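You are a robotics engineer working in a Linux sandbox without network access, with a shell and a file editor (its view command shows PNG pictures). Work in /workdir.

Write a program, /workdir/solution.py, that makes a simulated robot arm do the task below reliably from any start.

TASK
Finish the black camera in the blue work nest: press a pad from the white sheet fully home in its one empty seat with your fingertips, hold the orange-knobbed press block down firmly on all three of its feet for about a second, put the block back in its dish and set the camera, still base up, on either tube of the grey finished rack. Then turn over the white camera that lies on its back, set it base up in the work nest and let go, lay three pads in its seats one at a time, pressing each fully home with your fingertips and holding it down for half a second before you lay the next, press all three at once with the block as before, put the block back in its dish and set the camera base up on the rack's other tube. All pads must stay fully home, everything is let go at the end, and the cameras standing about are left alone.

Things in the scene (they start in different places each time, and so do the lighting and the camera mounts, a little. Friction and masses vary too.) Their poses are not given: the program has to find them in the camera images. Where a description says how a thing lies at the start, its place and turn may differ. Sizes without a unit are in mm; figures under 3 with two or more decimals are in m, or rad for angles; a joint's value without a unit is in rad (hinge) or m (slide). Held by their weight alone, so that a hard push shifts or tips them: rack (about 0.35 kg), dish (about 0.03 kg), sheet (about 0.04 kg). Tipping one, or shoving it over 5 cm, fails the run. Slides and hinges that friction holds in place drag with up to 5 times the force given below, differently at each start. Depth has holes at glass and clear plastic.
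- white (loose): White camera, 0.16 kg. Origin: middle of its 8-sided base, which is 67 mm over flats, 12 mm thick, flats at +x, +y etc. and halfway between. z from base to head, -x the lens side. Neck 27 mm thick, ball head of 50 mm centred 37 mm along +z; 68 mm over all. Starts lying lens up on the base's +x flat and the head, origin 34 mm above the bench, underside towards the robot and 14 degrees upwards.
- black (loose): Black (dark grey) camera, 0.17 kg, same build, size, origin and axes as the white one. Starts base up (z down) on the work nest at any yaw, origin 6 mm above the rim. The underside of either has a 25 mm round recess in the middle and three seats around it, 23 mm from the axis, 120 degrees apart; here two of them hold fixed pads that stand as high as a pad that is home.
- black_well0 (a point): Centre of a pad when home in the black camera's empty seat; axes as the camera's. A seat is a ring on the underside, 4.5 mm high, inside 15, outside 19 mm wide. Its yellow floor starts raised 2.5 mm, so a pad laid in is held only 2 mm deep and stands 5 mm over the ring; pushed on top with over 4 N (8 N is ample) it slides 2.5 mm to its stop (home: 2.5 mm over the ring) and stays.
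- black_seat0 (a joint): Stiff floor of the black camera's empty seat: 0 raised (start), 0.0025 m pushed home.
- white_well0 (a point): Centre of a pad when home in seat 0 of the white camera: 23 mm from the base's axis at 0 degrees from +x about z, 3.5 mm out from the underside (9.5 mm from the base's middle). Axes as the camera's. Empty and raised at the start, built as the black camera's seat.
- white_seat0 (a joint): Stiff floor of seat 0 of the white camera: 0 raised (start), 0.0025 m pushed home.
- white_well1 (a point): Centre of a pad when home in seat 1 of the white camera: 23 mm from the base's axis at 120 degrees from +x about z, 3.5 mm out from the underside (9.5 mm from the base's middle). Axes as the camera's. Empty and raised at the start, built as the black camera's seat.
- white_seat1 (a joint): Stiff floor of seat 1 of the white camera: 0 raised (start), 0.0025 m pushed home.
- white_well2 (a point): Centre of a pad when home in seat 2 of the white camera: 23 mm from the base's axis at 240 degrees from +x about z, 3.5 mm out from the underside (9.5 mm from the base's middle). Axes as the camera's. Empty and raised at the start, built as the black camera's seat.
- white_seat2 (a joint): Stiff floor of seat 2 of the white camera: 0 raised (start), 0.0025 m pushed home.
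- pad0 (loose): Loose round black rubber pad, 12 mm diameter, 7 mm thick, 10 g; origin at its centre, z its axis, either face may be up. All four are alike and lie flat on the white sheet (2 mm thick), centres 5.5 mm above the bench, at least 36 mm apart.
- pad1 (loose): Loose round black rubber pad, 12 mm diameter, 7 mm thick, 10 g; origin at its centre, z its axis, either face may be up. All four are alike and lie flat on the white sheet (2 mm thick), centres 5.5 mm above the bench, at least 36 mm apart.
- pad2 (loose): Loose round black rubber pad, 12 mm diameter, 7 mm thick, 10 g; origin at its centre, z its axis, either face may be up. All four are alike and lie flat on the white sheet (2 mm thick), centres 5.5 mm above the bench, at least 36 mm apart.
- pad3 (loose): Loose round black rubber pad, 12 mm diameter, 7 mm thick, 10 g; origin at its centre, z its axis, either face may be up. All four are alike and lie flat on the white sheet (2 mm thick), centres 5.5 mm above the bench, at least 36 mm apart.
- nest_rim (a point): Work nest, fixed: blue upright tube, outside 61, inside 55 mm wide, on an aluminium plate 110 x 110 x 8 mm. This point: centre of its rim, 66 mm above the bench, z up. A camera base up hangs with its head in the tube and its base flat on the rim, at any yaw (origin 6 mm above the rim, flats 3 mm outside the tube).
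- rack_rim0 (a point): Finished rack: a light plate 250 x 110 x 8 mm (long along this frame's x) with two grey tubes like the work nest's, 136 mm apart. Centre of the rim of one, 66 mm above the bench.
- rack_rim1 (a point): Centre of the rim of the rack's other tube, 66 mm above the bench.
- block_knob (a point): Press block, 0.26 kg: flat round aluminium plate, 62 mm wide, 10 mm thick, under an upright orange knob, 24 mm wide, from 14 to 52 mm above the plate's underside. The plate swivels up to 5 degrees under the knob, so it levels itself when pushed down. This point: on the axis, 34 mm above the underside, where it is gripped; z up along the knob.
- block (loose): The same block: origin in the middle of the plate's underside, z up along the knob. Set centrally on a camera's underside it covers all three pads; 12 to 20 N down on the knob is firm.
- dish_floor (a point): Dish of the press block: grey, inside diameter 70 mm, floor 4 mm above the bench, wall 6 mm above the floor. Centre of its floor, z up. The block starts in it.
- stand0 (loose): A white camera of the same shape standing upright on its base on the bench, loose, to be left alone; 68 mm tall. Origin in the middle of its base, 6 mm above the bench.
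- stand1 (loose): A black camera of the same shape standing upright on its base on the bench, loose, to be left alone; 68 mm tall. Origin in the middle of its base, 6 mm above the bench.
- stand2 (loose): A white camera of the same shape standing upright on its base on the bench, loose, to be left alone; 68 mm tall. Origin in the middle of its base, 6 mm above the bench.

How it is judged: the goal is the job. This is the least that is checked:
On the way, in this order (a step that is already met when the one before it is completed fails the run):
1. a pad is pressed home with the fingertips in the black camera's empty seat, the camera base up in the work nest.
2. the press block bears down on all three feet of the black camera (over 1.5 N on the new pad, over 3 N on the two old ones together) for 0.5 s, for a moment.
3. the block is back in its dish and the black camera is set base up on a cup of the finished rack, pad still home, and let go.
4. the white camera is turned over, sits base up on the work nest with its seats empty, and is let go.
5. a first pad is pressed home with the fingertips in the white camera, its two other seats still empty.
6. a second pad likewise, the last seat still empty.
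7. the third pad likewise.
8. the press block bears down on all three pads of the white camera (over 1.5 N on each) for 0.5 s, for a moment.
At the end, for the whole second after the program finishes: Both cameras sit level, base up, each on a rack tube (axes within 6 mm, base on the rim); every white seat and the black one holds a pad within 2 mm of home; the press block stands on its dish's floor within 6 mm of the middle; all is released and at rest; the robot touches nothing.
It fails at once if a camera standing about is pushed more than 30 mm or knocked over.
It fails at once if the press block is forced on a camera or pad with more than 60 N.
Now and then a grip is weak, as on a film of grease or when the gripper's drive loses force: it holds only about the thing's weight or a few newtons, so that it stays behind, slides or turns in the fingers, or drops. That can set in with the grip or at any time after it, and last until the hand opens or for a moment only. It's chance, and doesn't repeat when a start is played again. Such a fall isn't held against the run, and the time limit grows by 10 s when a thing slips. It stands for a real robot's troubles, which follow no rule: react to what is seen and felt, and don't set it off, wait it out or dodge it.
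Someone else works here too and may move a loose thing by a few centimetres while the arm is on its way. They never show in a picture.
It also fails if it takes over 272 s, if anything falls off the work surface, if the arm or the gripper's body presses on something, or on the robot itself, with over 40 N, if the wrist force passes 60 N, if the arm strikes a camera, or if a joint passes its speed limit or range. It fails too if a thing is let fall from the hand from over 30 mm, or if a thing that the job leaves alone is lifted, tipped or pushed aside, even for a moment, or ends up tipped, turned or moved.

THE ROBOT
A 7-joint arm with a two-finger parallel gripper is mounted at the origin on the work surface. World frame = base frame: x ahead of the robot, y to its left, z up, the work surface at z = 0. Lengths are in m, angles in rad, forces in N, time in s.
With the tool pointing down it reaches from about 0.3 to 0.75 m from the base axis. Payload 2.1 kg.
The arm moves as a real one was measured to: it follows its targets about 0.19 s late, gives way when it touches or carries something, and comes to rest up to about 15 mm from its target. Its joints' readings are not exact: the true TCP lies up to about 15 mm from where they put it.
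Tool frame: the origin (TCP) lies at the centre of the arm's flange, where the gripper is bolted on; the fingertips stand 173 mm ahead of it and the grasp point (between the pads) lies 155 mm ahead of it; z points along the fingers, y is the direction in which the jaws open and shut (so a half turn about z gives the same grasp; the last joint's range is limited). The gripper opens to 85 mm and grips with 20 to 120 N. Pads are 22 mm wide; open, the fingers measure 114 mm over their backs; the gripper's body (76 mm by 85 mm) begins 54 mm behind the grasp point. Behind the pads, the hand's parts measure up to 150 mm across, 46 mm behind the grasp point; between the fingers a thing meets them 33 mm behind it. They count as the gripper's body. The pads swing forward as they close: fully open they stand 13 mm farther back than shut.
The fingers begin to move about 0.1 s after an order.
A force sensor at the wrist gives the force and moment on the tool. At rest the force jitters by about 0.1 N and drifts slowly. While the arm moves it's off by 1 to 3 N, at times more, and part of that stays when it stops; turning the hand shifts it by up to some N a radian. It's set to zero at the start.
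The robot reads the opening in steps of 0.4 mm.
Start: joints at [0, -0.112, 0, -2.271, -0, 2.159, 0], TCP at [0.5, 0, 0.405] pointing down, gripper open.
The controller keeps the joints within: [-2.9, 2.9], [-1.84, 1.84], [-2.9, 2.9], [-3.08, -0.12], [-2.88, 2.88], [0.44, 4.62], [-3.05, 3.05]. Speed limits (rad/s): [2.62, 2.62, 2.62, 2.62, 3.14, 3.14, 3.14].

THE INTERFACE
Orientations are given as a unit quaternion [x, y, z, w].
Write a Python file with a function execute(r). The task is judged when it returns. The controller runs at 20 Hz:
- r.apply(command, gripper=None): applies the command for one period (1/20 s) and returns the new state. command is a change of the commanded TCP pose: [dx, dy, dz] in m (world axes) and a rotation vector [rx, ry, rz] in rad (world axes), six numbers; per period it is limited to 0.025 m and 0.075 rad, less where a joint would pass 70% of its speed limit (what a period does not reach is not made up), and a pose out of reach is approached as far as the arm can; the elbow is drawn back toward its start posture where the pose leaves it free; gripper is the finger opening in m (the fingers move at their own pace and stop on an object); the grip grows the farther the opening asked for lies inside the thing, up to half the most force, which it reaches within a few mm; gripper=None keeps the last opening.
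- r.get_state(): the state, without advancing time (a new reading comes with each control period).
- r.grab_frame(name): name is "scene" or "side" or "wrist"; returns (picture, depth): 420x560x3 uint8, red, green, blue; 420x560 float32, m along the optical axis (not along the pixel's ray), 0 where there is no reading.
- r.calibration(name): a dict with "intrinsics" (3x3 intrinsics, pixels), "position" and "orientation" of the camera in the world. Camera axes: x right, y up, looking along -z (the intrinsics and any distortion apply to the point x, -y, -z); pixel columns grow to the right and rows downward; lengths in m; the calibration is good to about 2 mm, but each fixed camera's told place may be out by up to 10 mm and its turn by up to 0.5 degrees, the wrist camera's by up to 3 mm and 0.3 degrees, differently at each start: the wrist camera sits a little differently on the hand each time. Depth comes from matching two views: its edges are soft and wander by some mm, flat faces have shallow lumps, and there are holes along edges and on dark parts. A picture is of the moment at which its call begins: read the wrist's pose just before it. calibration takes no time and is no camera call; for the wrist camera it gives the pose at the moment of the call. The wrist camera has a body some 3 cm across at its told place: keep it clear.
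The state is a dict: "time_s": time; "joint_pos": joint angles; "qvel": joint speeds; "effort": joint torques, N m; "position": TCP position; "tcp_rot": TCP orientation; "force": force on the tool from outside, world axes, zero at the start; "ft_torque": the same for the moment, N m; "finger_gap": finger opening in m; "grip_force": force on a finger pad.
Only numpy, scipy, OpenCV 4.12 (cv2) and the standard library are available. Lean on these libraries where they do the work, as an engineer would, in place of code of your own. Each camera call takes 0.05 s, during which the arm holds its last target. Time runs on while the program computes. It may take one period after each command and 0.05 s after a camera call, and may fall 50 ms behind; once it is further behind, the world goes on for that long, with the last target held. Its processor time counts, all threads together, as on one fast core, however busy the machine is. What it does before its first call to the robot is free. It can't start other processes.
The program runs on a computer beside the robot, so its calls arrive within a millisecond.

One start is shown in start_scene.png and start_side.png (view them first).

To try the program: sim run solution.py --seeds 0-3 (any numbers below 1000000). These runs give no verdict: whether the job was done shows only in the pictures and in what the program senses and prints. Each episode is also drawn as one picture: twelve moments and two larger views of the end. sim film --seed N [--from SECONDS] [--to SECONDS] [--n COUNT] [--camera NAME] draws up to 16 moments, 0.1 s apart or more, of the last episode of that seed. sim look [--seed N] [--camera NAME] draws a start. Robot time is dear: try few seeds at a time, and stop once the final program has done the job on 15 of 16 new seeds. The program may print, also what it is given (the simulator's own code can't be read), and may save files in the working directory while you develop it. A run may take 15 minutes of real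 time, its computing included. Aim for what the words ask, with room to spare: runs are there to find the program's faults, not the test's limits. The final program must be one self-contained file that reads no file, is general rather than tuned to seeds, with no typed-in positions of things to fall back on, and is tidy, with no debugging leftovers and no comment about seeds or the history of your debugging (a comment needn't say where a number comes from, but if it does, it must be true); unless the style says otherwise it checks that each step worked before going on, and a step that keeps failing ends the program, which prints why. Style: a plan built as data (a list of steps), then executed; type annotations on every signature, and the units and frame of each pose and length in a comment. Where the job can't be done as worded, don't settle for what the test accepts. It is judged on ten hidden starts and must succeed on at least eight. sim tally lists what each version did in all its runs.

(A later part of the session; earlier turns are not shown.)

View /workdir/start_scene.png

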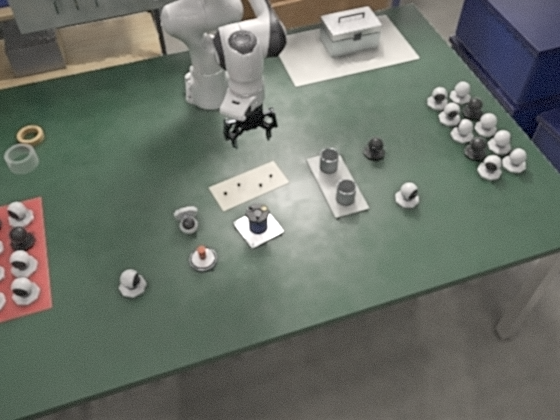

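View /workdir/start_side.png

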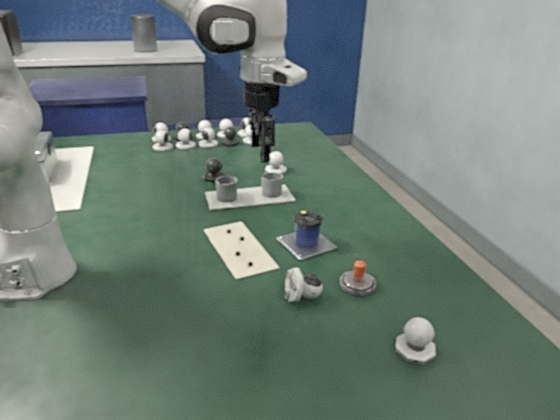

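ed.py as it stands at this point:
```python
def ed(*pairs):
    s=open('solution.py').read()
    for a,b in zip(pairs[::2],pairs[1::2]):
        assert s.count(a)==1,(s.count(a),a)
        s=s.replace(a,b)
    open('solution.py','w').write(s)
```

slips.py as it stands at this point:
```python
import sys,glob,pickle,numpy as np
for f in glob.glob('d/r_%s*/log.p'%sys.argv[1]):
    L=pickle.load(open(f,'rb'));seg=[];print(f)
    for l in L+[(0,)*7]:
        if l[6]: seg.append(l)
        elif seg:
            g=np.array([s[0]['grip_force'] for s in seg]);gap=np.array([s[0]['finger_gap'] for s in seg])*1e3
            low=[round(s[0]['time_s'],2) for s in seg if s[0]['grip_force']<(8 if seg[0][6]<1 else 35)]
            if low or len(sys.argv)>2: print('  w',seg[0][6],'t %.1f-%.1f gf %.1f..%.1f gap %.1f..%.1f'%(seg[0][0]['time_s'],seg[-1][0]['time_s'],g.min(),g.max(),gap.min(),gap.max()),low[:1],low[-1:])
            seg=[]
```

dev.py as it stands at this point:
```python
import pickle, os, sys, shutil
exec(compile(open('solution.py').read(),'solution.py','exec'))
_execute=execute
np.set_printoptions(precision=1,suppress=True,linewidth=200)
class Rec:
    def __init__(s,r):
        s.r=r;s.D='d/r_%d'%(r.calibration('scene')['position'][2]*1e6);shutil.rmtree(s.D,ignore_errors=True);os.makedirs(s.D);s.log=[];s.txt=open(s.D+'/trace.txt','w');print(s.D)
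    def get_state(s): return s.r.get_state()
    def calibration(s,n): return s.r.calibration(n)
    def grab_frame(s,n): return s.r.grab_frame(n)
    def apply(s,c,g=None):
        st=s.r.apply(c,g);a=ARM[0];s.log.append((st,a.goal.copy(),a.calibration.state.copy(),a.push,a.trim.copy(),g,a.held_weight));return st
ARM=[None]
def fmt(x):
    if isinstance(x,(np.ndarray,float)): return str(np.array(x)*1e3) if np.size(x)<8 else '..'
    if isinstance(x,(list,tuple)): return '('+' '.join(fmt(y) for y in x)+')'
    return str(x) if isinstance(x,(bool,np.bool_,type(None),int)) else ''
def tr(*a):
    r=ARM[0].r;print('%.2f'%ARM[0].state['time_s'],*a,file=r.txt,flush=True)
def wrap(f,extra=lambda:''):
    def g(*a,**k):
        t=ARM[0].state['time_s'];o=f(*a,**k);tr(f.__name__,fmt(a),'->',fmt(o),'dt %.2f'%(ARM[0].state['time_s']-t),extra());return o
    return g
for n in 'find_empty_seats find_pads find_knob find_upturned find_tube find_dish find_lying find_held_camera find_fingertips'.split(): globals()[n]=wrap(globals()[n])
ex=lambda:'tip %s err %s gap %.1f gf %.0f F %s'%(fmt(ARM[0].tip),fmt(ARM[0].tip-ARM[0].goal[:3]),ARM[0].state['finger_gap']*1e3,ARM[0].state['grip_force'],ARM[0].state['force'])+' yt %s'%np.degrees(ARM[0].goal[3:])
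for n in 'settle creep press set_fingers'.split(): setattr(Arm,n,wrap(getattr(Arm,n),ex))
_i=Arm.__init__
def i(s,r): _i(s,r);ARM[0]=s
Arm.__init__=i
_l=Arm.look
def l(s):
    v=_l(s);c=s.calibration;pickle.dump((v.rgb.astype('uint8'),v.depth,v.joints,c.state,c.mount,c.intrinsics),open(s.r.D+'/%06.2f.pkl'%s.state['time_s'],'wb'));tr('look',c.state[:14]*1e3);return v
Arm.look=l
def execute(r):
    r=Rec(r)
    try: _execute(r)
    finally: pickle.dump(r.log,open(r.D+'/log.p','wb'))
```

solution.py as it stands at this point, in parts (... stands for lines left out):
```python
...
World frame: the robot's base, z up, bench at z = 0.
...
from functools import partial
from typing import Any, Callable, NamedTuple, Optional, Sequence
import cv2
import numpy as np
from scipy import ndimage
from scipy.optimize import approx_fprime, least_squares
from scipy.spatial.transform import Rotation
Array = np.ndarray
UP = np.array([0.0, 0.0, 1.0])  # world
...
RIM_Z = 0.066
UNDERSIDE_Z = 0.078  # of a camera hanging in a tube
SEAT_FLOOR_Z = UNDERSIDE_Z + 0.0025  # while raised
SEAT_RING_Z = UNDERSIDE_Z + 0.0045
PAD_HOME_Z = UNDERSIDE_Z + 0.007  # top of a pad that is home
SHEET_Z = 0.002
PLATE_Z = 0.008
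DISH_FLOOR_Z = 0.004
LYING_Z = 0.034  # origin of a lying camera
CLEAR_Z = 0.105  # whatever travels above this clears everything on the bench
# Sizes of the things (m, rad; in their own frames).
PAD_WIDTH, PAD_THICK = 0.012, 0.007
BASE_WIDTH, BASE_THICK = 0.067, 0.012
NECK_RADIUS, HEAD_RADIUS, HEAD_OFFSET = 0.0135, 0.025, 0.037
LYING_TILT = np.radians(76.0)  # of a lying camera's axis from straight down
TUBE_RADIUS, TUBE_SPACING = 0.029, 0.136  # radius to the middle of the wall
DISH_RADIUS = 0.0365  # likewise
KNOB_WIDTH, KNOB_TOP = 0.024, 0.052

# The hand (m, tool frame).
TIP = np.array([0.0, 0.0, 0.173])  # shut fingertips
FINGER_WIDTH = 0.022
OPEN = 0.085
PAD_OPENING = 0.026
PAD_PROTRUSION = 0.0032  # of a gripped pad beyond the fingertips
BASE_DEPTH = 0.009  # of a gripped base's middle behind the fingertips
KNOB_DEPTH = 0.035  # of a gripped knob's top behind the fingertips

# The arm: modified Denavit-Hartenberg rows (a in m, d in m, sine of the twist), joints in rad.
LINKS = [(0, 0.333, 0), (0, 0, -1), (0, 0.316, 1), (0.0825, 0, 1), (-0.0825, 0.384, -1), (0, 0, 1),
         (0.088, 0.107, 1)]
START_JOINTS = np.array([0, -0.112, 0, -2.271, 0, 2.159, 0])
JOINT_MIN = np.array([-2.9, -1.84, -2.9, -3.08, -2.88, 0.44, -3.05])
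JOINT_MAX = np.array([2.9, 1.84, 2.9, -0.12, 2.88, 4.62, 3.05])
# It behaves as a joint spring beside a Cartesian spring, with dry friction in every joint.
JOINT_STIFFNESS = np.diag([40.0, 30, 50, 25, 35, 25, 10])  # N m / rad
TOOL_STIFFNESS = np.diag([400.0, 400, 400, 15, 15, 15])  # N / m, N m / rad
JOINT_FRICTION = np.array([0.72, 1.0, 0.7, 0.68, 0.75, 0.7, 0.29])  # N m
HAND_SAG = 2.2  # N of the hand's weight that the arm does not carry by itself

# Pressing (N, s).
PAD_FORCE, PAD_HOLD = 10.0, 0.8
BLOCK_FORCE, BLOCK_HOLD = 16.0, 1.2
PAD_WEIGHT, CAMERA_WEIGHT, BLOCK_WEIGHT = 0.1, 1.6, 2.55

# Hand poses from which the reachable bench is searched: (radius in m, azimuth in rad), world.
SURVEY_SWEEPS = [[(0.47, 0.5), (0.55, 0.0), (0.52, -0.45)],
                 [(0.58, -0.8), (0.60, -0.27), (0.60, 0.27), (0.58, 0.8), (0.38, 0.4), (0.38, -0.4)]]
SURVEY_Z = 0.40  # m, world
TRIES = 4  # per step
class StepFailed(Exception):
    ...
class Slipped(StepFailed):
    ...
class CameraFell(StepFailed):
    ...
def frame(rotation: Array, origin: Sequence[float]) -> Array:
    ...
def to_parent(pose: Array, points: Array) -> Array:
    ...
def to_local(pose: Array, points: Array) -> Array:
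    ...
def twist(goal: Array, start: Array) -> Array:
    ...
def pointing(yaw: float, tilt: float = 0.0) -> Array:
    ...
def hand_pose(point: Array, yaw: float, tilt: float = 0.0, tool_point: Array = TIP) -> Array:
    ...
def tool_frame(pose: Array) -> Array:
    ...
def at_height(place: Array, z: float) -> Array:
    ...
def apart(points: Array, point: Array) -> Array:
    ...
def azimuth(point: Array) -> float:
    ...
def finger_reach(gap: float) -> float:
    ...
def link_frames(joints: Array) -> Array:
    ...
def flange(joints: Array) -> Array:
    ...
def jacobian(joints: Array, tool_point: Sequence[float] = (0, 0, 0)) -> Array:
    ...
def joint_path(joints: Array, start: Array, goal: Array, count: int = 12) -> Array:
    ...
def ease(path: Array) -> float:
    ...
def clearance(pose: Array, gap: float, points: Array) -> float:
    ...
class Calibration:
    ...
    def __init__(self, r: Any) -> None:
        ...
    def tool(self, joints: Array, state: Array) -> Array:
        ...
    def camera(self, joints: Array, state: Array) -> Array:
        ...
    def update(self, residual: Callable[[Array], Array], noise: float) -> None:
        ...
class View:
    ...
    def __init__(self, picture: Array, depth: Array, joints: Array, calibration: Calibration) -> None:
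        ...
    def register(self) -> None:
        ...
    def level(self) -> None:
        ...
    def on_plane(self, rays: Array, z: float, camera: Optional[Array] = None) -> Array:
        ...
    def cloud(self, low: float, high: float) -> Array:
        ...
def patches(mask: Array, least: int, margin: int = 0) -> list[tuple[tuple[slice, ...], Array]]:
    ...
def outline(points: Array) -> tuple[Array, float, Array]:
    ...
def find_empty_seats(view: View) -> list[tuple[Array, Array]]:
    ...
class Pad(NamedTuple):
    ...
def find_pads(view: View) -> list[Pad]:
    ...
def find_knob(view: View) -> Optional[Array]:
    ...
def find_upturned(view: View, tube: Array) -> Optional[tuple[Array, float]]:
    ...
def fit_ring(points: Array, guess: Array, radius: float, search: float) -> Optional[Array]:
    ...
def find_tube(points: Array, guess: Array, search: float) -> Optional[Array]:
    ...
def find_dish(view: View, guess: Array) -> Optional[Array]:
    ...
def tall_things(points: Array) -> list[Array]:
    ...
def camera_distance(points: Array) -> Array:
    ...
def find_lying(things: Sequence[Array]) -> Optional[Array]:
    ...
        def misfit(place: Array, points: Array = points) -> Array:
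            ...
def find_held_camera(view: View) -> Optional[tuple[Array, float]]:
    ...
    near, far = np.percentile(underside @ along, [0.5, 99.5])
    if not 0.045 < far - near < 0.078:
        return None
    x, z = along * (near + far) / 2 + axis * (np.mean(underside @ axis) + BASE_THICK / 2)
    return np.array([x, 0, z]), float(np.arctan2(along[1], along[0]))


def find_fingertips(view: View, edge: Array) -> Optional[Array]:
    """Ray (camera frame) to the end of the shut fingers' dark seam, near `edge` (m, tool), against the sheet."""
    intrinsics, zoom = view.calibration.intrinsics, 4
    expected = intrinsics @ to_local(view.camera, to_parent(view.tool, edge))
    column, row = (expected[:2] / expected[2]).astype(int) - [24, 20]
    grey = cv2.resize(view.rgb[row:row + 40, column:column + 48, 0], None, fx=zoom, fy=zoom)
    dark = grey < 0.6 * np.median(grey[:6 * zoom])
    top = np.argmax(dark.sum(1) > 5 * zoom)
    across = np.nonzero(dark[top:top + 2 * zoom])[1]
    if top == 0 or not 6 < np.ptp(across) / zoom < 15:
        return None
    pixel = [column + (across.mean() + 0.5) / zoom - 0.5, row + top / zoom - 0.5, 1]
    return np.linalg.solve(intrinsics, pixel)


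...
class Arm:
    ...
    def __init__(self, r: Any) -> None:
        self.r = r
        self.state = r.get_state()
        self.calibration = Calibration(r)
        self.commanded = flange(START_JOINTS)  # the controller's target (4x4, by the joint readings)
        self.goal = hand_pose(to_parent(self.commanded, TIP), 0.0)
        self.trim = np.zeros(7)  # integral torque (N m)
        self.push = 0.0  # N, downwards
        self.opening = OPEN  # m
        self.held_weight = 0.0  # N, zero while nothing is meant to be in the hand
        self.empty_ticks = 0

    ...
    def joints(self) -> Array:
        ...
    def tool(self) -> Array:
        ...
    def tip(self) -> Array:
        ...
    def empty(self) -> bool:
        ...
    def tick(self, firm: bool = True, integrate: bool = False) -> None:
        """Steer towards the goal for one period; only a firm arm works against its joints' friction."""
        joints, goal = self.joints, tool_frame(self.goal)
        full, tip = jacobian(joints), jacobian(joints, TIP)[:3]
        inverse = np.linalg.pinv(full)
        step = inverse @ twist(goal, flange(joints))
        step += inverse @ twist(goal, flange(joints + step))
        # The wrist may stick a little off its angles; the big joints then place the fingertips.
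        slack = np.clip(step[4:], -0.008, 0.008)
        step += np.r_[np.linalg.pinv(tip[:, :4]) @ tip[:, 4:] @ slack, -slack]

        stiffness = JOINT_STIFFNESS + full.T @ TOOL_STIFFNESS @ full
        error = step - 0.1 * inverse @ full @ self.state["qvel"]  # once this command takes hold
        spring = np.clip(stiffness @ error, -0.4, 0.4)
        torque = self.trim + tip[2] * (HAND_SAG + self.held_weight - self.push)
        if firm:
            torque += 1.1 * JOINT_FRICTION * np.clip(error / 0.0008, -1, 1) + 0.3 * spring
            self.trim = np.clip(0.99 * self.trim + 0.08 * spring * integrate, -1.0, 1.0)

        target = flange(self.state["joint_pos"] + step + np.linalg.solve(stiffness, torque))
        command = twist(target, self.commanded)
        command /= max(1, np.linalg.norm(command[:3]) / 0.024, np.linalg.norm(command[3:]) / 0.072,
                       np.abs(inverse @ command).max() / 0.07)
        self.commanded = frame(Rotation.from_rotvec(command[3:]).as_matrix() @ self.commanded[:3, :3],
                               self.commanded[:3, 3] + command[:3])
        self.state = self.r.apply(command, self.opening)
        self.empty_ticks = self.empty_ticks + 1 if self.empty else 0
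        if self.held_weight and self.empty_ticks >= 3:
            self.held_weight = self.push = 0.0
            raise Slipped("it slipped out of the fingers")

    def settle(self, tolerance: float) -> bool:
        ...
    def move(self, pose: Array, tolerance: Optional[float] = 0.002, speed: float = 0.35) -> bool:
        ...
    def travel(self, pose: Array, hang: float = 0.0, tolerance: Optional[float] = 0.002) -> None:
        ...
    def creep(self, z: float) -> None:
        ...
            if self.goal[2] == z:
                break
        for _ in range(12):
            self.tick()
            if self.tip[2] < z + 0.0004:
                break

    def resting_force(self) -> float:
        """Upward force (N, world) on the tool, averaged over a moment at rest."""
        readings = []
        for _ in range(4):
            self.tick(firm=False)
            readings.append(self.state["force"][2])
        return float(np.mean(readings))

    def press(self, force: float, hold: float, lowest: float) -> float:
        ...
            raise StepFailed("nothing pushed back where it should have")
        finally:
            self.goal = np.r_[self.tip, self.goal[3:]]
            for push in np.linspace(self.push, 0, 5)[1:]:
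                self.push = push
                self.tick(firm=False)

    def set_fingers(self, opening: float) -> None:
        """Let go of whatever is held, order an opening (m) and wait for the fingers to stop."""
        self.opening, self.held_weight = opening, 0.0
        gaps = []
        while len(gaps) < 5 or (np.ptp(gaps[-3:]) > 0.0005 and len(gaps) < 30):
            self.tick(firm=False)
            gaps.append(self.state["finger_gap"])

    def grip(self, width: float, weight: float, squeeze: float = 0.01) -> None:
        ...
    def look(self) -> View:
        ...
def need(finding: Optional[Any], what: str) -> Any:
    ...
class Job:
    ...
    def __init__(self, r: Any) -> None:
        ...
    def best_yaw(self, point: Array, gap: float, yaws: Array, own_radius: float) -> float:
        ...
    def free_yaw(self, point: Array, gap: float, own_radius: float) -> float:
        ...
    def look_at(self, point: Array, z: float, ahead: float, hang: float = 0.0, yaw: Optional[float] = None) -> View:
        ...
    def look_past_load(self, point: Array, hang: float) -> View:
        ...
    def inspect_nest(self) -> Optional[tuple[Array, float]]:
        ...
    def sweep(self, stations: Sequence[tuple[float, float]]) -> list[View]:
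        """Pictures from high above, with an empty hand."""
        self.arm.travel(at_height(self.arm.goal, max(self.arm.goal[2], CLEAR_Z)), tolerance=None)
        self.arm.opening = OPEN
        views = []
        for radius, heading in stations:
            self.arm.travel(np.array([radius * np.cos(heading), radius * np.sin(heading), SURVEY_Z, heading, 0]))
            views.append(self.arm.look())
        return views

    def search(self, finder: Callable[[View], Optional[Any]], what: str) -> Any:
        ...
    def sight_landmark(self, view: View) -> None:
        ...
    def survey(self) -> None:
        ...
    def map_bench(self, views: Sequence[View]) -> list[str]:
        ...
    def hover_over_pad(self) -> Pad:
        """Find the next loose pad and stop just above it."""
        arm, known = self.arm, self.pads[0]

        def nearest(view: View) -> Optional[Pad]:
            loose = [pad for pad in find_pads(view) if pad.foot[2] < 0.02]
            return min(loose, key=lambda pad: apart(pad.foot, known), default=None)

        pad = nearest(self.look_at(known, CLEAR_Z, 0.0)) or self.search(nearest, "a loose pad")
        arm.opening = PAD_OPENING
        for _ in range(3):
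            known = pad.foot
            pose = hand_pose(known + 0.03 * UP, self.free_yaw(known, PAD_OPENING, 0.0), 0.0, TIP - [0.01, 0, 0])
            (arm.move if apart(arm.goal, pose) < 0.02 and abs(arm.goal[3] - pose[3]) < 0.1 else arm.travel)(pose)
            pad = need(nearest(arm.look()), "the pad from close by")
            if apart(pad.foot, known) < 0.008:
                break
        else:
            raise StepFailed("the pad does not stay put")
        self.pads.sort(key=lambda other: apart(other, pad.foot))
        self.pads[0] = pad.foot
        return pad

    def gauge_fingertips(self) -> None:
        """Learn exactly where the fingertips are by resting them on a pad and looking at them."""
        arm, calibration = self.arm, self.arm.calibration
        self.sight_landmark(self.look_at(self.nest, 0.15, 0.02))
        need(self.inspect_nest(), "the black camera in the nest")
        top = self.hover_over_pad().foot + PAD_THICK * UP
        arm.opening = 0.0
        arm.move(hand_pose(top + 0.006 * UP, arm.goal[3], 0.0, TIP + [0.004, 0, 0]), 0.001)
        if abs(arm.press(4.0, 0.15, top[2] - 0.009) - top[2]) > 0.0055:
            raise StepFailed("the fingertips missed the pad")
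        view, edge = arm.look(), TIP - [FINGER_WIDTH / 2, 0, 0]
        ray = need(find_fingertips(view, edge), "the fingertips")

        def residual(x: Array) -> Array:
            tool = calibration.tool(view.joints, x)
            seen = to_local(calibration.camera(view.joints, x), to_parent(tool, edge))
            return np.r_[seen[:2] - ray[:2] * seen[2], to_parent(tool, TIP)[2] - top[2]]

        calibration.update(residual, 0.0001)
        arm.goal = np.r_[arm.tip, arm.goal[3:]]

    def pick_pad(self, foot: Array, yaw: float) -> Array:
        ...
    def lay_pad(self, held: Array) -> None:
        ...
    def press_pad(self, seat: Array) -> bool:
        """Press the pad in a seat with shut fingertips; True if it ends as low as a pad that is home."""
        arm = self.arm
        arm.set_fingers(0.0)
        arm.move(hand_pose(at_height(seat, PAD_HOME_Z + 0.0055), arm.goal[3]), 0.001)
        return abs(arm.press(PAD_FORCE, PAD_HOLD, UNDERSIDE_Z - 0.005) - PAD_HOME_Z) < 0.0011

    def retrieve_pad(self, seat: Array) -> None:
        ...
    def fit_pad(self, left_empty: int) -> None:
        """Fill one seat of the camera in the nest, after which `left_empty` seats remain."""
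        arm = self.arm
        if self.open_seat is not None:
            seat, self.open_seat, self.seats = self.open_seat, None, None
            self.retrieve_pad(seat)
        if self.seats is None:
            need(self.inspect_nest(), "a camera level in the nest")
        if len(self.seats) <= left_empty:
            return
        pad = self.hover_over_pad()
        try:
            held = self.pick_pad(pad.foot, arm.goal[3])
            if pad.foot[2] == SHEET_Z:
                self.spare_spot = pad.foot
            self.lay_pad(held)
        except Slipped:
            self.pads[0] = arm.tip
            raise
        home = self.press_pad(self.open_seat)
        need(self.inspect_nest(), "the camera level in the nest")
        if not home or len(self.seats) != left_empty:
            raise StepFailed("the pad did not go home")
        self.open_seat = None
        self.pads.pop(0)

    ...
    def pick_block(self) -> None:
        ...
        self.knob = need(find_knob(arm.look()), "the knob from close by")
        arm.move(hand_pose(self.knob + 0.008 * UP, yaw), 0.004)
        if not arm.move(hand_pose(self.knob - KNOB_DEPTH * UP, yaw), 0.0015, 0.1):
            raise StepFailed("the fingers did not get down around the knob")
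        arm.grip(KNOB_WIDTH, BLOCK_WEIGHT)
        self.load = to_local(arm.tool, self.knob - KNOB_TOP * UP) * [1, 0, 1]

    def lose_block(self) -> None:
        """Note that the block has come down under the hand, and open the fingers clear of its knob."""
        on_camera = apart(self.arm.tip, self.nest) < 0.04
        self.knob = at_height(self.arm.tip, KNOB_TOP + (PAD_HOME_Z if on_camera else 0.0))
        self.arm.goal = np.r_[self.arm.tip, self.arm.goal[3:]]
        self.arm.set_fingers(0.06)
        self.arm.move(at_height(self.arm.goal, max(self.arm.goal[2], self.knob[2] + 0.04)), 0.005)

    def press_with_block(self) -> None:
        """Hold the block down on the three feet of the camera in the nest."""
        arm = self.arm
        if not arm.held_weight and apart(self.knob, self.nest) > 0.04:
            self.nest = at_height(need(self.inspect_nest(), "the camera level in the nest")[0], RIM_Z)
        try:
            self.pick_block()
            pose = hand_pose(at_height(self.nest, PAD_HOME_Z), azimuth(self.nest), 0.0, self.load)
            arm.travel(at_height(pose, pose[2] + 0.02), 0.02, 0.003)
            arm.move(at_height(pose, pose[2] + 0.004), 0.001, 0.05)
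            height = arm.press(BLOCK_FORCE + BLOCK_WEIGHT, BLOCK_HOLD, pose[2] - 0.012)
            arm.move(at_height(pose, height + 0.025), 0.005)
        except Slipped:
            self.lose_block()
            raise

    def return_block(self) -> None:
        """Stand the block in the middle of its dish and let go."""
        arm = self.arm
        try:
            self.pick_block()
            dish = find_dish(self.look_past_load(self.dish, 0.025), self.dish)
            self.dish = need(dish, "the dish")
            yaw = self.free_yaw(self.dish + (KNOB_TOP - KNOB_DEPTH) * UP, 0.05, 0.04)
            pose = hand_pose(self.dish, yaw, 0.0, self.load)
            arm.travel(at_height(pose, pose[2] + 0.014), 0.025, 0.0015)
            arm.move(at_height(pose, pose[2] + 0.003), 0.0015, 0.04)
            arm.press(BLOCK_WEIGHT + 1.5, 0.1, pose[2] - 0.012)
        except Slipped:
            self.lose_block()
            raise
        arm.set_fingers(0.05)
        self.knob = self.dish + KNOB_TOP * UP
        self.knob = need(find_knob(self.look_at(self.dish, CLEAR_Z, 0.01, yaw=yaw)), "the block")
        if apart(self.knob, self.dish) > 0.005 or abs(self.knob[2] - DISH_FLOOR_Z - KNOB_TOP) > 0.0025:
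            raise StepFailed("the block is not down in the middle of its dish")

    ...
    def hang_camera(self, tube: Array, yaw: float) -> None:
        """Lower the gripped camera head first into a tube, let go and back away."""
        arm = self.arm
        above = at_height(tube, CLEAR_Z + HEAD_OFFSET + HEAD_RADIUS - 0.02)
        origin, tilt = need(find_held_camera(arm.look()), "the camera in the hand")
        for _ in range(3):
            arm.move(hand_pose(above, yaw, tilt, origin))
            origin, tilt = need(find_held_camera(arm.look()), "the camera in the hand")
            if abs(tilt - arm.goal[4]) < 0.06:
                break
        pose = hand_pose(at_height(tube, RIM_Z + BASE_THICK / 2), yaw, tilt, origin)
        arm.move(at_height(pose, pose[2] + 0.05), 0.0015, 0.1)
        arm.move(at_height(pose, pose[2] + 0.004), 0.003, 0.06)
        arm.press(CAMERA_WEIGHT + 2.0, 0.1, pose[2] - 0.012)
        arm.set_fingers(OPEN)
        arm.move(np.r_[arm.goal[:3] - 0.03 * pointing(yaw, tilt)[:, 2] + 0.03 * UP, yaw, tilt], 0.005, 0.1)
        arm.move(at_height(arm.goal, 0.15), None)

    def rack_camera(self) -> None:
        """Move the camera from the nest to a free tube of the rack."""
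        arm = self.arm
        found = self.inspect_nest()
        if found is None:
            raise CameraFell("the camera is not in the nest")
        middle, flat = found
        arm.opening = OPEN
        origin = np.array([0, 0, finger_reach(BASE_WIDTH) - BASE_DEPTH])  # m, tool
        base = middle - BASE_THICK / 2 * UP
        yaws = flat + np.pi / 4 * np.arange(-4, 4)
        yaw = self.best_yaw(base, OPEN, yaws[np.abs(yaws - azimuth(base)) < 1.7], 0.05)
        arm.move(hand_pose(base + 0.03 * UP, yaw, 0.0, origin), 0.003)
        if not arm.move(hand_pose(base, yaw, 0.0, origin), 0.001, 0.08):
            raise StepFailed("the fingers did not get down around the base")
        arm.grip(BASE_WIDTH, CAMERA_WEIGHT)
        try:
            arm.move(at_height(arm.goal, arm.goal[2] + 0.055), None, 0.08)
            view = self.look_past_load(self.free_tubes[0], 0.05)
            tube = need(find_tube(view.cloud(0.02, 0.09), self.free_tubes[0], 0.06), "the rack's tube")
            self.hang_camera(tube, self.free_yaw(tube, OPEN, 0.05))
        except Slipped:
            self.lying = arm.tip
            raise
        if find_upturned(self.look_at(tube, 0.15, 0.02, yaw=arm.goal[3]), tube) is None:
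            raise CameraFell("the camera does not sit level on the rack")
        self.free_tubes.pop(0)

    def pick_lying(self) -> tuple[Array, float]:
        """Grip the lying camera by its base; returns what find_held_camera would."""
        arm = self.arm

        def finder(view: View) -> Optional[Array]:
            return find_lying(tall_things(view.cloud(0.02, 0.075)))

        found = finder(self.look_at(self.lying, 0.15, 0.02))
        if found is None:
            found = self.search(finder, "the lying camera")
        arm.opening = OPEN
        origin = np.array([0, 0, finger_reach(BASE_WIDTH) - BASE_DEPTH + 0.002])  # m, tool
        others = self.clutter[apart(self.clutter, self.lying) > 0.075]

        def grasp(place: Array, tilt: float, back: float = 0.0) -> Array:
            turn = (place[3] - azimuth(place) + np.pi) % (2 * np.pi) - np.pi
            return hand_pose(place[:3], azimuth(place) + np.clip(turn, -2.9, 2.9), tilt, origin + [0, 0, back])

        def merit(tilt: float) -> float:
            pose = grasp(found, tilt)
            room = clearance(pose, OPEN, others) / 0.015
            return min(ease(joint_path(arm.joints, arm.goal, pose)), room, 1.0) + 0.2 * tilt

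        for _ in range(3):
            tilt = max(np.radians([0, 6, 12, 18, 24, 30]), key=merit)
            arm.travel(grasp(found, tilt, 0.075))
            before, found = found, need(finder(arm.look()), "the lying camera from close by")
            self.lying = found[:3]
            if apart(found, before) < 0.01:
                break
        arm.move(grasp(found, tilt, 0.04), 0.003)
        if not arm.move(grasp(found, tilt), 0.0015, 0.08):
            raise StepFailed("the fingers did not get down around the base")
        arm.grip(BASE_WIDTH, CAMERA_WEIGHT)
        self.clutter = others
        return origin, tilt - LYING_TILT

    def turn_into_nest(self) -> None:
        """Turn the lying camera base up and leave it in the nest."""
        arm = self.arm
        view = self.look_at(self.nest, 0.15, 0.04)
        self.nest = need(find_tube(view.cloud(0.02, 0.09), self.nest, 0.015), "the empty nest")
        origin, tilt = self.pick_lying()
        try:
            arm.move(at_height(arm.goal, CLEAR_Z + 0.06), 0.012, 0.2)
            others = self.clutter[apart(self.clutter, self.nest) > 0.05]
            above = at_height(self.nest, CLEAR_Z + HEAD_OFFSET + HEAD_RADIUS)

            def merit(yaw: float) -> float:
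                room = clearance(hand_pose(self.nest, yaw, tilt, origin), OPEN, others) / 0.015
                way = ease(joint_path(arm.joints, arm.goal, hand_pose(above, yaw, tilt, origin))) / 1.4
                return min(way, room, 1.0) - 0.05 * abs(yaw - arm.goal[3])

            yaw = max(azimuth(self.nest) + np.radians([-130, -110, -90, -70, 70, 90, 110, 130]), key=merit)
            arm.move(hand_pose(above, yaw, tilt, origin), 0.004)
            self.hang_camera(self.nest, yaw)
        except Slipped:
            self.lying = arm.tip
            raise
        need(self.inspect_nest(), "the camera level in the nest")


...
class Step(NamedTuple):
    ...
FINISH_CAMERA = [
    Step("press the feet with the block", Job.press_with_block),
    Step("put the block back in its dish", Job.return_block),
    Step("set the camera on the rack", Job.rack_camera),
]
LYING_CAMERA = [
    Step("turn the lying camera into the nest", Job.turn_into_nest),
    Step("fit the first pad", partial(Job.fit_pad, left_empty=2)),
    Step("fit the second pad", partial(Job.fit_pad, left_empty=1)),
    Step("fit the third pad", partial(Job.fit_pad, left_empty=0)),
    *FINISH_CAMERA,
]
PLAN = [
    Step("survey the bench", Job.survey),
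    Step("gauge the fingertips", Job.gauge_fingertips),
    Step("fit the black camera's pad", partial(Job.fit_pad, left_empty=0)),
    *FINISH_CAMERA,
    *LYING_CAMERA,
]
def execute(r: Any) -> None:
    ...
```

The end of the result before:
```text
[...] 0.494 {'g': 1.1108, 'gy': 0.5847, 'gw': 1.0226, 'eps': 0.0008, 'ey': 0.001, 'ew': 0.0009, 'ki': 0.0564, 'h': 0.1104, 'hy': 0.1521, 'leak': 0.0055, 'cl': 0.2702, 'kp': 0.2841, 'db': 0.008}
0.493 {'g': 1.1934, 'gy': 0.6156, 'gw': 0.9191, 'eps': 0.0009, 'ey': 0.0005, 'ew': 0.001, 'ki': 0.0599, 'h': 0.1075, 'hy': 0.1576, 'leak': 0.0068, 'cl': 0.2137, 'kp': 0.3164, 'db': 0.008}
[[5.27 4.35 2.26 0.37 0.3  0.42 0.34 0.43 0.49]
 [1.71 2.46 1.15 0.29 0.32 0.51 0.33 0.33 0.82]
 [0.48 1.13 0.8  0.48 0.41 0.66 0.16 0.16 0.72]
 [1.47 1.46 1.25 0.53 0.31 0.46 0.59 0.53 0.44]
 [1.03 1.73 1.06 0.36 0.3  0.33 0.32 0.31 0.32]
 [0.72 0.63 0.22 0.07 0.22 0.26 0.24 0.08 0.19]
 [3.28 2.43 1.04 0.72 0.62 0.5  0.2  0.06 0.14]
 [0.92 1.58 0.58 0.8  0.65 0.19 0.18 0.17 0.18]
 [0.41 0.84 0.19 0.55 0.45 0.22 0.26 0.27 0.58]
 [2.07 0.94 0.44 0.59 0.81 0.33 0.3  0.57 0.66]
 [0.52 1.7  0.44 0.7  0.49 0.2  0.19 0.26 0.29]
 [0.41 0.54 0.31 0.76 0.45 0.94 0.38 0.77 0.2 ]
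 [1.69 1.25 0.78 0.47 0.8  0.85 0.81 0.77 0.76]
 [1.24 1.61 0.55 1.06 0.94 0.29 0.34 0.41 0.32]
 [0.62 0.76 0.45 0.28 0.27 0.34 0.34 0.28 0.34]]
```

```bash
cd /workdir; cat >> ed.py <<'E'
def between(a,b):
    s=open('solution.py').read();i=s.index(a);return s[i:s.index(b,i)]
E
python3 - <<'E'
from ed import *
ed('''HAND_SAG =''','''FRICTION_SHARE = np.array([0.72, 1.1, 0.72, 1.1, 0.95, 0.95, 0.95])  # that a command makes up for
LOOK_AHEAD = np.array([0.14, 0.105, 0.14, 0.105, 0.105, 0.105, 0.105])  # s until a command takes hold
HAND_SAG =''',
'step - 0.1 * inverse @ full @ self.state["qvel"]  # once this command takes hold','step - LOOK_AHEAD * (inverse @ full @ self.state["qvel"])',
'error, -0.4, 0.4)','error, -0.3, 0.3)','1.1 * JOINT_FRICTION * np.clip(error / 0.0008, -1, 1) + 0.3 * spring','FRICTION_SHARE * JOINT_FRICTION * np.clip(error / 0.0008, -1, 1) + 0.25 * spring',
'0.99 * self.trim + 0.08','0.993 * self.trim + 0.06',
'PAD_FORCE, PAD_HOLD = 10.0, 0.8','PAD_FORCE, PAD_HOLD = 26.0, 0.8  # a stiff seat floor drags with up to 20 N',
'BASE_DEPTH = 0.009  # of a gripped base\'s middle behind the fingertips','''BASE_DEPTH = 0.016  # of a gripped base's middle behind the fingertips
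LYING_BASE_DEPTH = 0.008  # likewise for a lying camera, whose base reaches towards the palm''',
'BASE_DEPTH + 0.002]','LYING_BASE_DEPTH]',
'KNOB_WIDTH, KNOB_TOP = 0.024, 0.052','KNOB_WIDTH, KNOB_TOP, BLOCK_THICK = 0.024, 0.052, 0.010',
'def find_fingertips','''def find_held_block(view: View) -> Optional[float]:
    """Tool z (m) of the gripped block's underside."""
    x, y, z = to_local(view.tool, view.points[view.valid & (view.depth < 0.24)]).T
    plate = z[(np.abs(x + 0.02) < 0.004) & (np.abs(y) < 0.012) & (z > TIP[2] - 0.003)]
    return float(np.median(plate)) + BLOCK_THICK if len(plate) > 100 else None


def find_fingertips''',
between('    def resting_force','    def set_fingers'),'''    def tare(self) -> None:
        """Note the vertical force reading while the hand and its load touch nothing."""
        readings = []
        for _ in range(4):
            self.tick()
            readings.append(self.state["force"][2])
        self.free_force = float(np.mean(readings))

    def press(self, force: float, hold: float, lowest: float) -> Optional[float]:
        """Sink onto something and bear down with `force` (N, beyond the last tare) for `hold` (s).

        Returns the height (m, world) of the fingertips under that force, or None if they did not
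        meet it above the height `lowest`.
        """
        felt, held, heights = 0.0, 0, []
        while felt < 1.5 and self.goal[2] > max(lowest, self.tip[2] - 0.005):
            self.goal = at_height(self.goal, self.goal[2] - 0.0005)
            self.tick()
            felt = (felt + self.state["force"][2] - self.free_force) / 2
        while held <= hold * 20 and len(heights) < hold * 20 + 80 and self.tip[2] > lowest:
            heights.append(self.tip[2])
            self.goal = at_height(self.goal, heights[-1])
            self.push = min(self.push + np.clip(0.2 * (force - felt), -2.0, 2.0), force + 5.0)
            self.tick(firm=felt < 1.0)
            felt = (felt + self.state["force"][2] - self.free_force) / 2
            held = held + 1 if felt > 0.88 * force - 0.5 and np.ptp(heights[-3:]) < 0.0003 else 0
        self.goal = np.r_[self.tip, self.goal[3:]]
        for self.push in np.linspace(self.push, 0, 5)[1:]:
            self.tick(firm=False)
        return float(self.goal[2] + felt * HAND_GIVE) if held > hold * 20 else None

''',
'HAND_SAG = 2.2','HAND_GIVE = 4e-5  # m / N by which a pressing hand seems lower than it is\nHAND_SAG = 2.2',
'''        self.opening = OPEN  # m
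''','''        self.free_force = 0.0  # N, upwards, as read with nothing touched
        self.opening = OPEN  # m
''',
'''        if abs(arm.press(4.0, 0.15, top[2] - 0.009) - top[2]) > 0.0055:
''','''        arm.tare()
        height = arm.press(4.0, 0.15, top[2] - 0.009)
        if height is None or abs(height - top[2]) > 0.0055:
''',
'''        return abs(arm.press(PAD_FORCE, PAD_HOLD, UNDERSIDE_Z - 0.005) - PAD_HOME_Z) < 0.0011
''','''        arm.tare()
        for force in (PAD_FORCE, 1.4 * PAD_FORCE):
            height = arm.press(force, PAD_HOLD, UNDERSIDE_Z - 0.005)
            if height is not None and height < PAD_HOME_Z + 0.0008:
                return height > PAD_HOME_Z - 0.0014
        return False
''',
'''        pad = nearest(self.look_at(known, CLEAR_Z, 0.0)) or self.search(nearest, "a loose pad")
        arm.opening = PAD_OPENING
        for _ in range(3):
            known = pad.foot
''','''        if apart(arm.tip, known) > 0.01 or arm.tip[2] > 0.012:
            known = (nearest(self.look_at(known, CLEAR_Z, 0.0)) or self.search(nearest, "a loose pad")).foot
        else:
            arm.move(at_height(arm.goal, 0.02), 0.005)
        arm.opening = PAD_OPENING
        for _ in range(3):
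''','''                break
        else:
            raise StepFailed("the pad does''','''                break
            known = pad.foot
        else:
            raise StepFailed("the pad does''',
'''    def lose_block''','''    def gauge_block(self, view: View) -> None:
        """Note how far the block has slid in the fingers."""
        self.load = at_height(self.load, need(find_held_block(view), "the block in the hand"))

    def lose_block''',
between('            pose = hand_pose(at_height(self.nest, PAD_HOME_Z), az','    def return_block'),'''            feet, yaw = at_height(self.nest, PAD_HOME_Z), azimuth(self.nest)
            arm.travel(hand_pose(feet + 0.025 * UP, yaw, 0.0, self.load), 0.025, 0.003)
            self.gauge_block(arm.look())
            arm.tare()
            arm.move(hand_pose(feet + 0.004 * UP, yaw, 0.0, self.load), 0.001, 0.05)
            height = arm.press(BLOCK_FORCE + BLOCK_WEIGHT, BLOCK_HOLD, PAD_HOME_Z + BLOCK_THICK / 2)
            arm.move(at_height(arm.goal, arm.goal[2] + 0.025), 0.005)
        except Slipped:
            self.lose_block()
            raise
        if height is None:
            raise StepFailed("the feet did not push back on the block")

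''',
between('            dish = find_dish(','        except Slipped'),'''            view = self.look_past_load(self.dish, 0.025)
            self.dish = need(find_dish(view, self.dish), "the dish")
            self.gauge_block(view)
            yaw = self.free_yaw(self.dish + (KNOB_TOP - KNOB_DEPTH) * UP, 0.05, 0.04)
            arm.travel(hand_pose(self.dish + 0.016 * UP, yaw, 0.0, self.load), 0.025, 0.0015)
            arm.tare()
            arm.move(hand_pose(self.dish + 0.003 * UP, yaw, 0.0, self.load), 0.0015, 0.04)
            arm.press(BLOCK_WEIGHT + 1.5, 0.1, DISH_FLOOR_Z + BLOCK_THICK / 2)
''',
between('        arm.move(at_height(pose, pose[2] + 0.05), 0.0015','        arm.set_fingers(OPEN)'),'''        arm.move(at_height(pose, pose[2] + 0.06), 0.0015, 0.1)
        arm.tare()
        arm.move(at_height(pose, pose[2] + 0.004), 0.003, 0.06)
        arm.press(CAMERA_WEIGHT + 2.0, 0.1, pose[2] - 0.007)
        origin, _ = need(find_held_camera(arm.look()), "the camera in the hand")
        if to_parent(arm.tool, origin)[2] > UNDERSIDE_Z:
            raise StepFailed("the camera did not go down into the tube")
''',
between('    def rack_camera','        arm.opening = OPEN\n        origin'),'''    def pick_upturned(self, middle: Array, flat: float) -> None:
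        """Lift a camera out of its tube by its base, given what find_upturned found."""
        arm = self.arm
''',
between('        try:\n            arm.move(at_height(arm.goal, arm.goal[2] + 0.055)','    def pick_lying'),'''        arm.move(at_height(arm.goal, arm.goal[2] + 0.055), None, 0.08)

    def rack_camera(self) -> None:
        """Move the camera from the nest to a free tube of the rack."""
        arm, tube = self.arm, self.free_tubes[0]
        try:
            if not arm.held_weight and (found := self.inspect_nest()) is not None:
                self.pick_upturned(*found)
            if arm.held_weight:
                view = self.look_past_load(tube, 0.045)
                tube = self.free_tubes[0] = need(find_tube(view.cloud(0.02, 0.09), tube, 0.06), "the rack's tube")
                self.hang_camera(tube, self.free_yaw(tube, OPEN, 0.05))
        except Slipped:
            self.lying = arm.tip
            raise
        view = self.look_at(tube, 0.15, 0.02)
        if find_upturned(view, tube) is None:
            raise CameraFell("the camera is neither in the nest nor level on the rack")
        if any(apart(seat, tube) < 0.035 for seat, _ in find_empty_seats(view)):
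            raise StepFailed("the racked camera has lost a pad")
        self.free_tubes.pop(0)

''',
'''    def pick_lying(self) -> tuple[Array, float]:
        """Grip the lying camera by its base; returns what find_held_camera would."""''','''    def pick_lying(self) -> None:
        """Grip the lying camera by its base, leaning towards its axis as far as arm and room allow."""''',
between('        return origin, tilt - LYING_TILT','\n    def turn'),'',
between('        view = self.look_at(self.nest, 0.15, 0.04)','\n\n# ------'),'''        try:
            if not arm.held_weight:
                view = self.look_at(self.nest, 0.15, 0.02)
                if find_upturned(view, self.nest) is None:
                    self.nest = need(find_tube(view.cloud(0.02, 0.09), self.nest, 0.015), "the empty nest")
                    self.pick_lying()
            if arm.held_weight:
                self.hang_camera(self.nest, self.turn_over())
        except Slipped:
            self.lying = arm.tip
            raise
        need(self.inspect_nest(), "the camera level in the nest")
''',
'    def turn_into_nest','''    def turn_over(self) -> float:
        """Bring the gripped camera base up over the nest; returns the heading (rad) chosen for the hand."""
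        arm = self.arm
        arm.move(at_height(arm.goal, CLEAR_Z + 0.06), 0.005, 0.2)
        origin, tilt = need(find_held_camera(arm.look()), "the camera in the hand")
        others = self.clutter[apart(self.clutter, self.nest) > 0.05]
        above = at_height(self.nest, CLEAR_Z + HEAD_OFFSET + HEAD_RADIUS)

        def merit(yaw: float) -> float:
            room = clearance(hand_pose(self.nest, yaw, tilt, origin), OPEN, others) / 0.015
            way = ease(joint_path(arm.joints, arm.goal, hand_pose(above, yaw, tilt, origin))) / 1.4
            return min(way, room, 1.0) - 0.05 * abs(yaw - arm.goal[3])

        yaw = max(azimuth(self.nest) + np.radians([-130, -110, -90, -70, 70, 90, 110, 130]), key=merit)
        arm.move(hand_pose(above, yaw, tilt, origin), 0.004)
        return yaw

    def turn_into_nest''')
E
sed -i 's/find_held_camera find/find_held_camera find_held_block find/' dev.py
time sim run dev.py --seeds 0-3; python3 slips.py ""; grep " press \|False" d/r_*/trace.txt | cut -c1-190
```

```text
seed 0: ran (41.7 s, 0.2 s of it while the program computed)
  peaks (forces smoothed over 0.04 s; joint_speed as a share of its limit): {'wrist_N': 3.96, 'joint_speed': 0.32}
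  printed:
    d/r_1412670
      5.5 s  done: survey the bench
     14.7 s  failed to gauge the fingertips: could not see the fingertips
     23.4 s  failed to gauge the fingertips: could not see the fingertips
     31.6 s  failed to gauge the fingertips: could not see the fingertips
     40.4 s  failed to gauge the fingertips: could not see the fingertips
    Stopping: could not gauge the fingertips in 4 tries.
seed 1: ran (179.77 s, 0.32 s of it while the program computed)
  peaks (forces smoothed over 0.04 s; joint_speed as a share of its limit): {'wrist_N': 28.15, 'joint_speed': 0.31}
  printed:
    d/r_1370464
      5.5 s  done: survey the bench
     13.9 s  done: gauge the fingertips
     27.7 s  done: fit the black camera's pad
     40.4 s  done: press the feet with the block
     49.2 s  done: put the block back in its dish
     65.0 s  done: set the camera on the rack
     88.4 s  done: turn the lying camera into the nest
    105.6 s  done: fit the first pad
    123.0 s  done: fit the second pad
    140.8 s  done: fit the third pad
    153.2 s  done: press the feet with the block
    162.2 s  done: put the block back in its dish
    178.3 s  done: set the camera on the rack
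    Job finished.
seed 2: ran (47.11 s, 0.21 s of it while the program computed)
  peaks (forces smoothed over 0.04 s; joint_speed as a share of its limit): {'wrist_N': 4.71, 'joint_speed': 0.31}
  printed:
    d/r_1394473
      5.5 s  done: survey the bench
     14.8 s  failed to gauge the fingertips: could not see the fingertips
     25.1 s  failed to gauge the fingertips: could not see the fingertips
     35.5 s  failed to gauge the fingertips: could not see the fingertips
     45.8 s  failed to gauge the fingertips: could not see the fingertips
    Stopping: could not gauge the fingertips in 4 tries.
seed 3: ran (55.06 s, 0.21 s of it while the program computed)
  peaks (forces smoothed over 0.04 s; joint_speed as a share of its limit): {'wrist_N': 1.58, 'joint_speed': 0.35}; upsets: ['rack was moved 25 mm at 10.7 s']
  printed:
    d/r_1396038
      5.5 s  done: survey the bench
     17.5 s  failed to gauge the fingertips: the pad does not stay put
     29.6 s  failed to gauge the fingertips: the pad does not stay put
     41.7 s  failed to gauge the fingertips: the pad does not stay put
     53.7 s  failed to gauge the fingertips: the pad does not stay put
    Stopping: could not gauge the fingertips in 4 tries.
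seed 0 drawn, picture: /workdir/pics/film_14_0.png
seed 1 drawn, picture: /workdir/pics/film_14_1.png
seed 2 drawn, picture: /workdir/pics/film_14_2.png
seed 3 drawn, picture: /workdir/pics/film_14_3.png
4 run
d/r_1394473/log.p
d/r_1396038/log.p
d/r_1412670/log.p
d/r_1370464/log.p
d/r_1370464/trace.txt:13.88 press ( 4000.0 150.0 1.734723475976807e-15) -> 9.18591470951918 dt 1.80 tip [461.8 -60.7   9. ] err [-0. -0. -0.] gap 0.0 gf 2 F [ 0.2 -0.   4.4] yt [-7.5  0. ]
d/r_1370464/trace.txt:26.18 press ( 26000.0 800.0 73.0) -> 84.76012868294453 dt 2.20 tip [538.6  64.6  84.5] err [0.5 0.1 0.8] gap -0.0 gf 6 F [-0.5  0.9 12.5] yt [7.3 0. ]
d/r_1370464/trace.txt:39.67 press ( 18550.0 1200.0 90.00000000000001) -> 101.44657399269039 dt 2.65 tip [520.2  68.  101.2] err [0.3 0.  0.5] gap 22.7 gf 60 F [-0.2  0.9  6.8] yt [7.5 0. ]
d/r_1370464/trace.txt:47.17 press ( 4050.0 100.0 9.000000000000002) -> 20.725748231282704 dt 1.70 tip [ 633.8 -129.9   20.6] err [0. 0. 0.] gap 22.7 gf 59 F [-0.7  0.1  1. ] yt [-11.6   0. ]
d/r_1370464/trace.txt:62.23 press ( 3600.0 100.0 42.99342860171094) -> 50.0404343122409 dt 1.55 tip [506.3 302.4  49.9] err [-0. -0. -0.] gap 65.3 gf 67 F [0.4 1.3 1.7] yt [30.9 -0.3]
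d/r_1370464/trace.txt:83.72 press ( 3600.0 100.0 55.715334621963535) -> 63.38568974376479 dt 1.45 tip [514.2  78.   63.4] err [0.  0.1 0.2] gap 65.3 gf 69 F [-1.3 -0.5 -3.3] yt [-62.3 -46.3]
d/r_1370464/trace.txt:104.08 press ( 26000.0 800.0 73.0) -> 84.91339854556803 dt 2.35 tip [540.8  68.1  84.5] err [0.4 0.1 0.7] gap -0.0 gf 6 F [ 0.5  1.3 12.1] yt [7.7 0. ]
d/r_1370464/trace.txt:121.42 press ( 26000.0 800.0 73.0) -> 84.97037652050511 dt 2.40 tip [506.4  89.2  84.6] err [0.4 0.  0.7] gap -0.0 gf 6 F [ 0.2  0.8 11.7] yt [7.7 0. ]
d/r_1370464/trace.txt:139.12 press ( 26000.0 800.0 73.0) -> 84.96765006994573 dt 2.35 tip [504.6  49.3  84.6] err [0.4 0.  0.7] gap -0.0 gf 6 F [ 0.4  0.2 12.2] yt [7.7 0. ]
d/r_1370464/trace.txt:152.53 press ( 18550.0 1200.0 90.00000000000001) -> 101.53624800530501 dt 2.65 tip [521.   68.6 101.2] err [0.3 0.  0.4] gap 22.7 gf 60 F [-0.5  1.   5.8] yt [7.5 0. ]
d/r_1370464/trace.txt:160.18 press ( 4050.0 100.0 9.000000000000002) -> 20.696437931208315 dt 1.85 tip [ 634.5 -131.1   20.6] err [ 0.  0. -0.] gap 22.7 gf 59 F [-0.1  0.2  1.2] yt [-11.7   
d/r_1370464/trace.txt:175.53 press ( 3600.0 100.0 43.13065706910608) -> 50.09229674244036 dt 1.10 tip [372.9 292.9  50. ] err [ 0. -0.  0.] gap 65.7 gf 68 F [-0.6  0.8  0.9] yt [38.2 -0.3]
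d/r_1394473/trace.txt:14.76 press ( 4000.0 150.0 1.734723475976807e-15) -> 8.063479064511414 dt 1.80 tip [508.4 -69.    7.9] err [0.1 0.  0. ] gap 0.0 gf 2 F [ 0.3 -0.5  4.3] yt [-7.7  0. ]
d/r_1394473/trace.txt:25.01 press ( 4000.0 150.0 1.734723475976807e-15) -> 8.008561926384257 dt 2.10 tip [509.  -69.1   7.9] err [-0. -0. -0.] gap 0.0 gf 1 F [-0.4 -0.3  3.7] yt [-7.7  0. ]
d/r_1394473/trace.txt:35.46 press ( 4000.0 150.0 1.734723475976807e-15) -> 7.846922765235232 dt 2.25 tip [509.5 -69.    7.7] err [ 0. -0.  0.] gap 0.0 gf 2 F [-0.1 -0.3  4.2] yt [-7.7  0. ]
d/r_1394473/trace.txt:45.71 press ( 4000.0 150.0 1.734723475976807e-15) -> 7.86720587555716 dt 2.15 tip [510.  -69.1   7.8] err [-0. -0.  0.] gap 0.0 gf 2 F [-0.6 -0.4  3.7] yt [-7.6  0. ]
d/r_1412670/trace.txt:14.60 press ( 4000.0 150.0 1.734723475976807e-15) -> 8.568523909406354 dt 2.10 tip [429.9  51.1   8.4] err [ 0.  0. -0.] gap 0.0 gf 2 F [-0.9  0.4  3.3] yt [6.8 0. ]
d/r_1412670/trace.txt:23.40 press ( 4000.0 150.0 1.734723475976807e-15) -> 8.534224607568486 dt 2.20 tip [429.9  52.3   8.4] err [0. 0. 0.] gap 0.0 gf 2 F [-0.4  0.5  4. ] yt [6.9 0. ]
d/r_1412670/trace.txt:31.55 press ( 4000.0 150.0 1.734723475976807e-15) -> 8.535562835746157 dt 1.30 tip [430.2  52.5   8.4] err [-0.  -0.1 -0. ] gap 0.0 gf 2 F [-1.6 -0.1  3.7] yt [6.9 0. ]
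d/r_1412670/trace.txt:40.30 press ( 4000.0 150.0 1.734723475976807e-15) -> 8.531929289197153 dt 1.85 tip [430.7  51.9   8.4] err [-0. -0. -0.] gap 0.0 gf 2 F [-1.1  0.5  3.1] yt [6.9 0. ]

real	3m27.485s
user	0m0.022s
sys	0m0.008s
```

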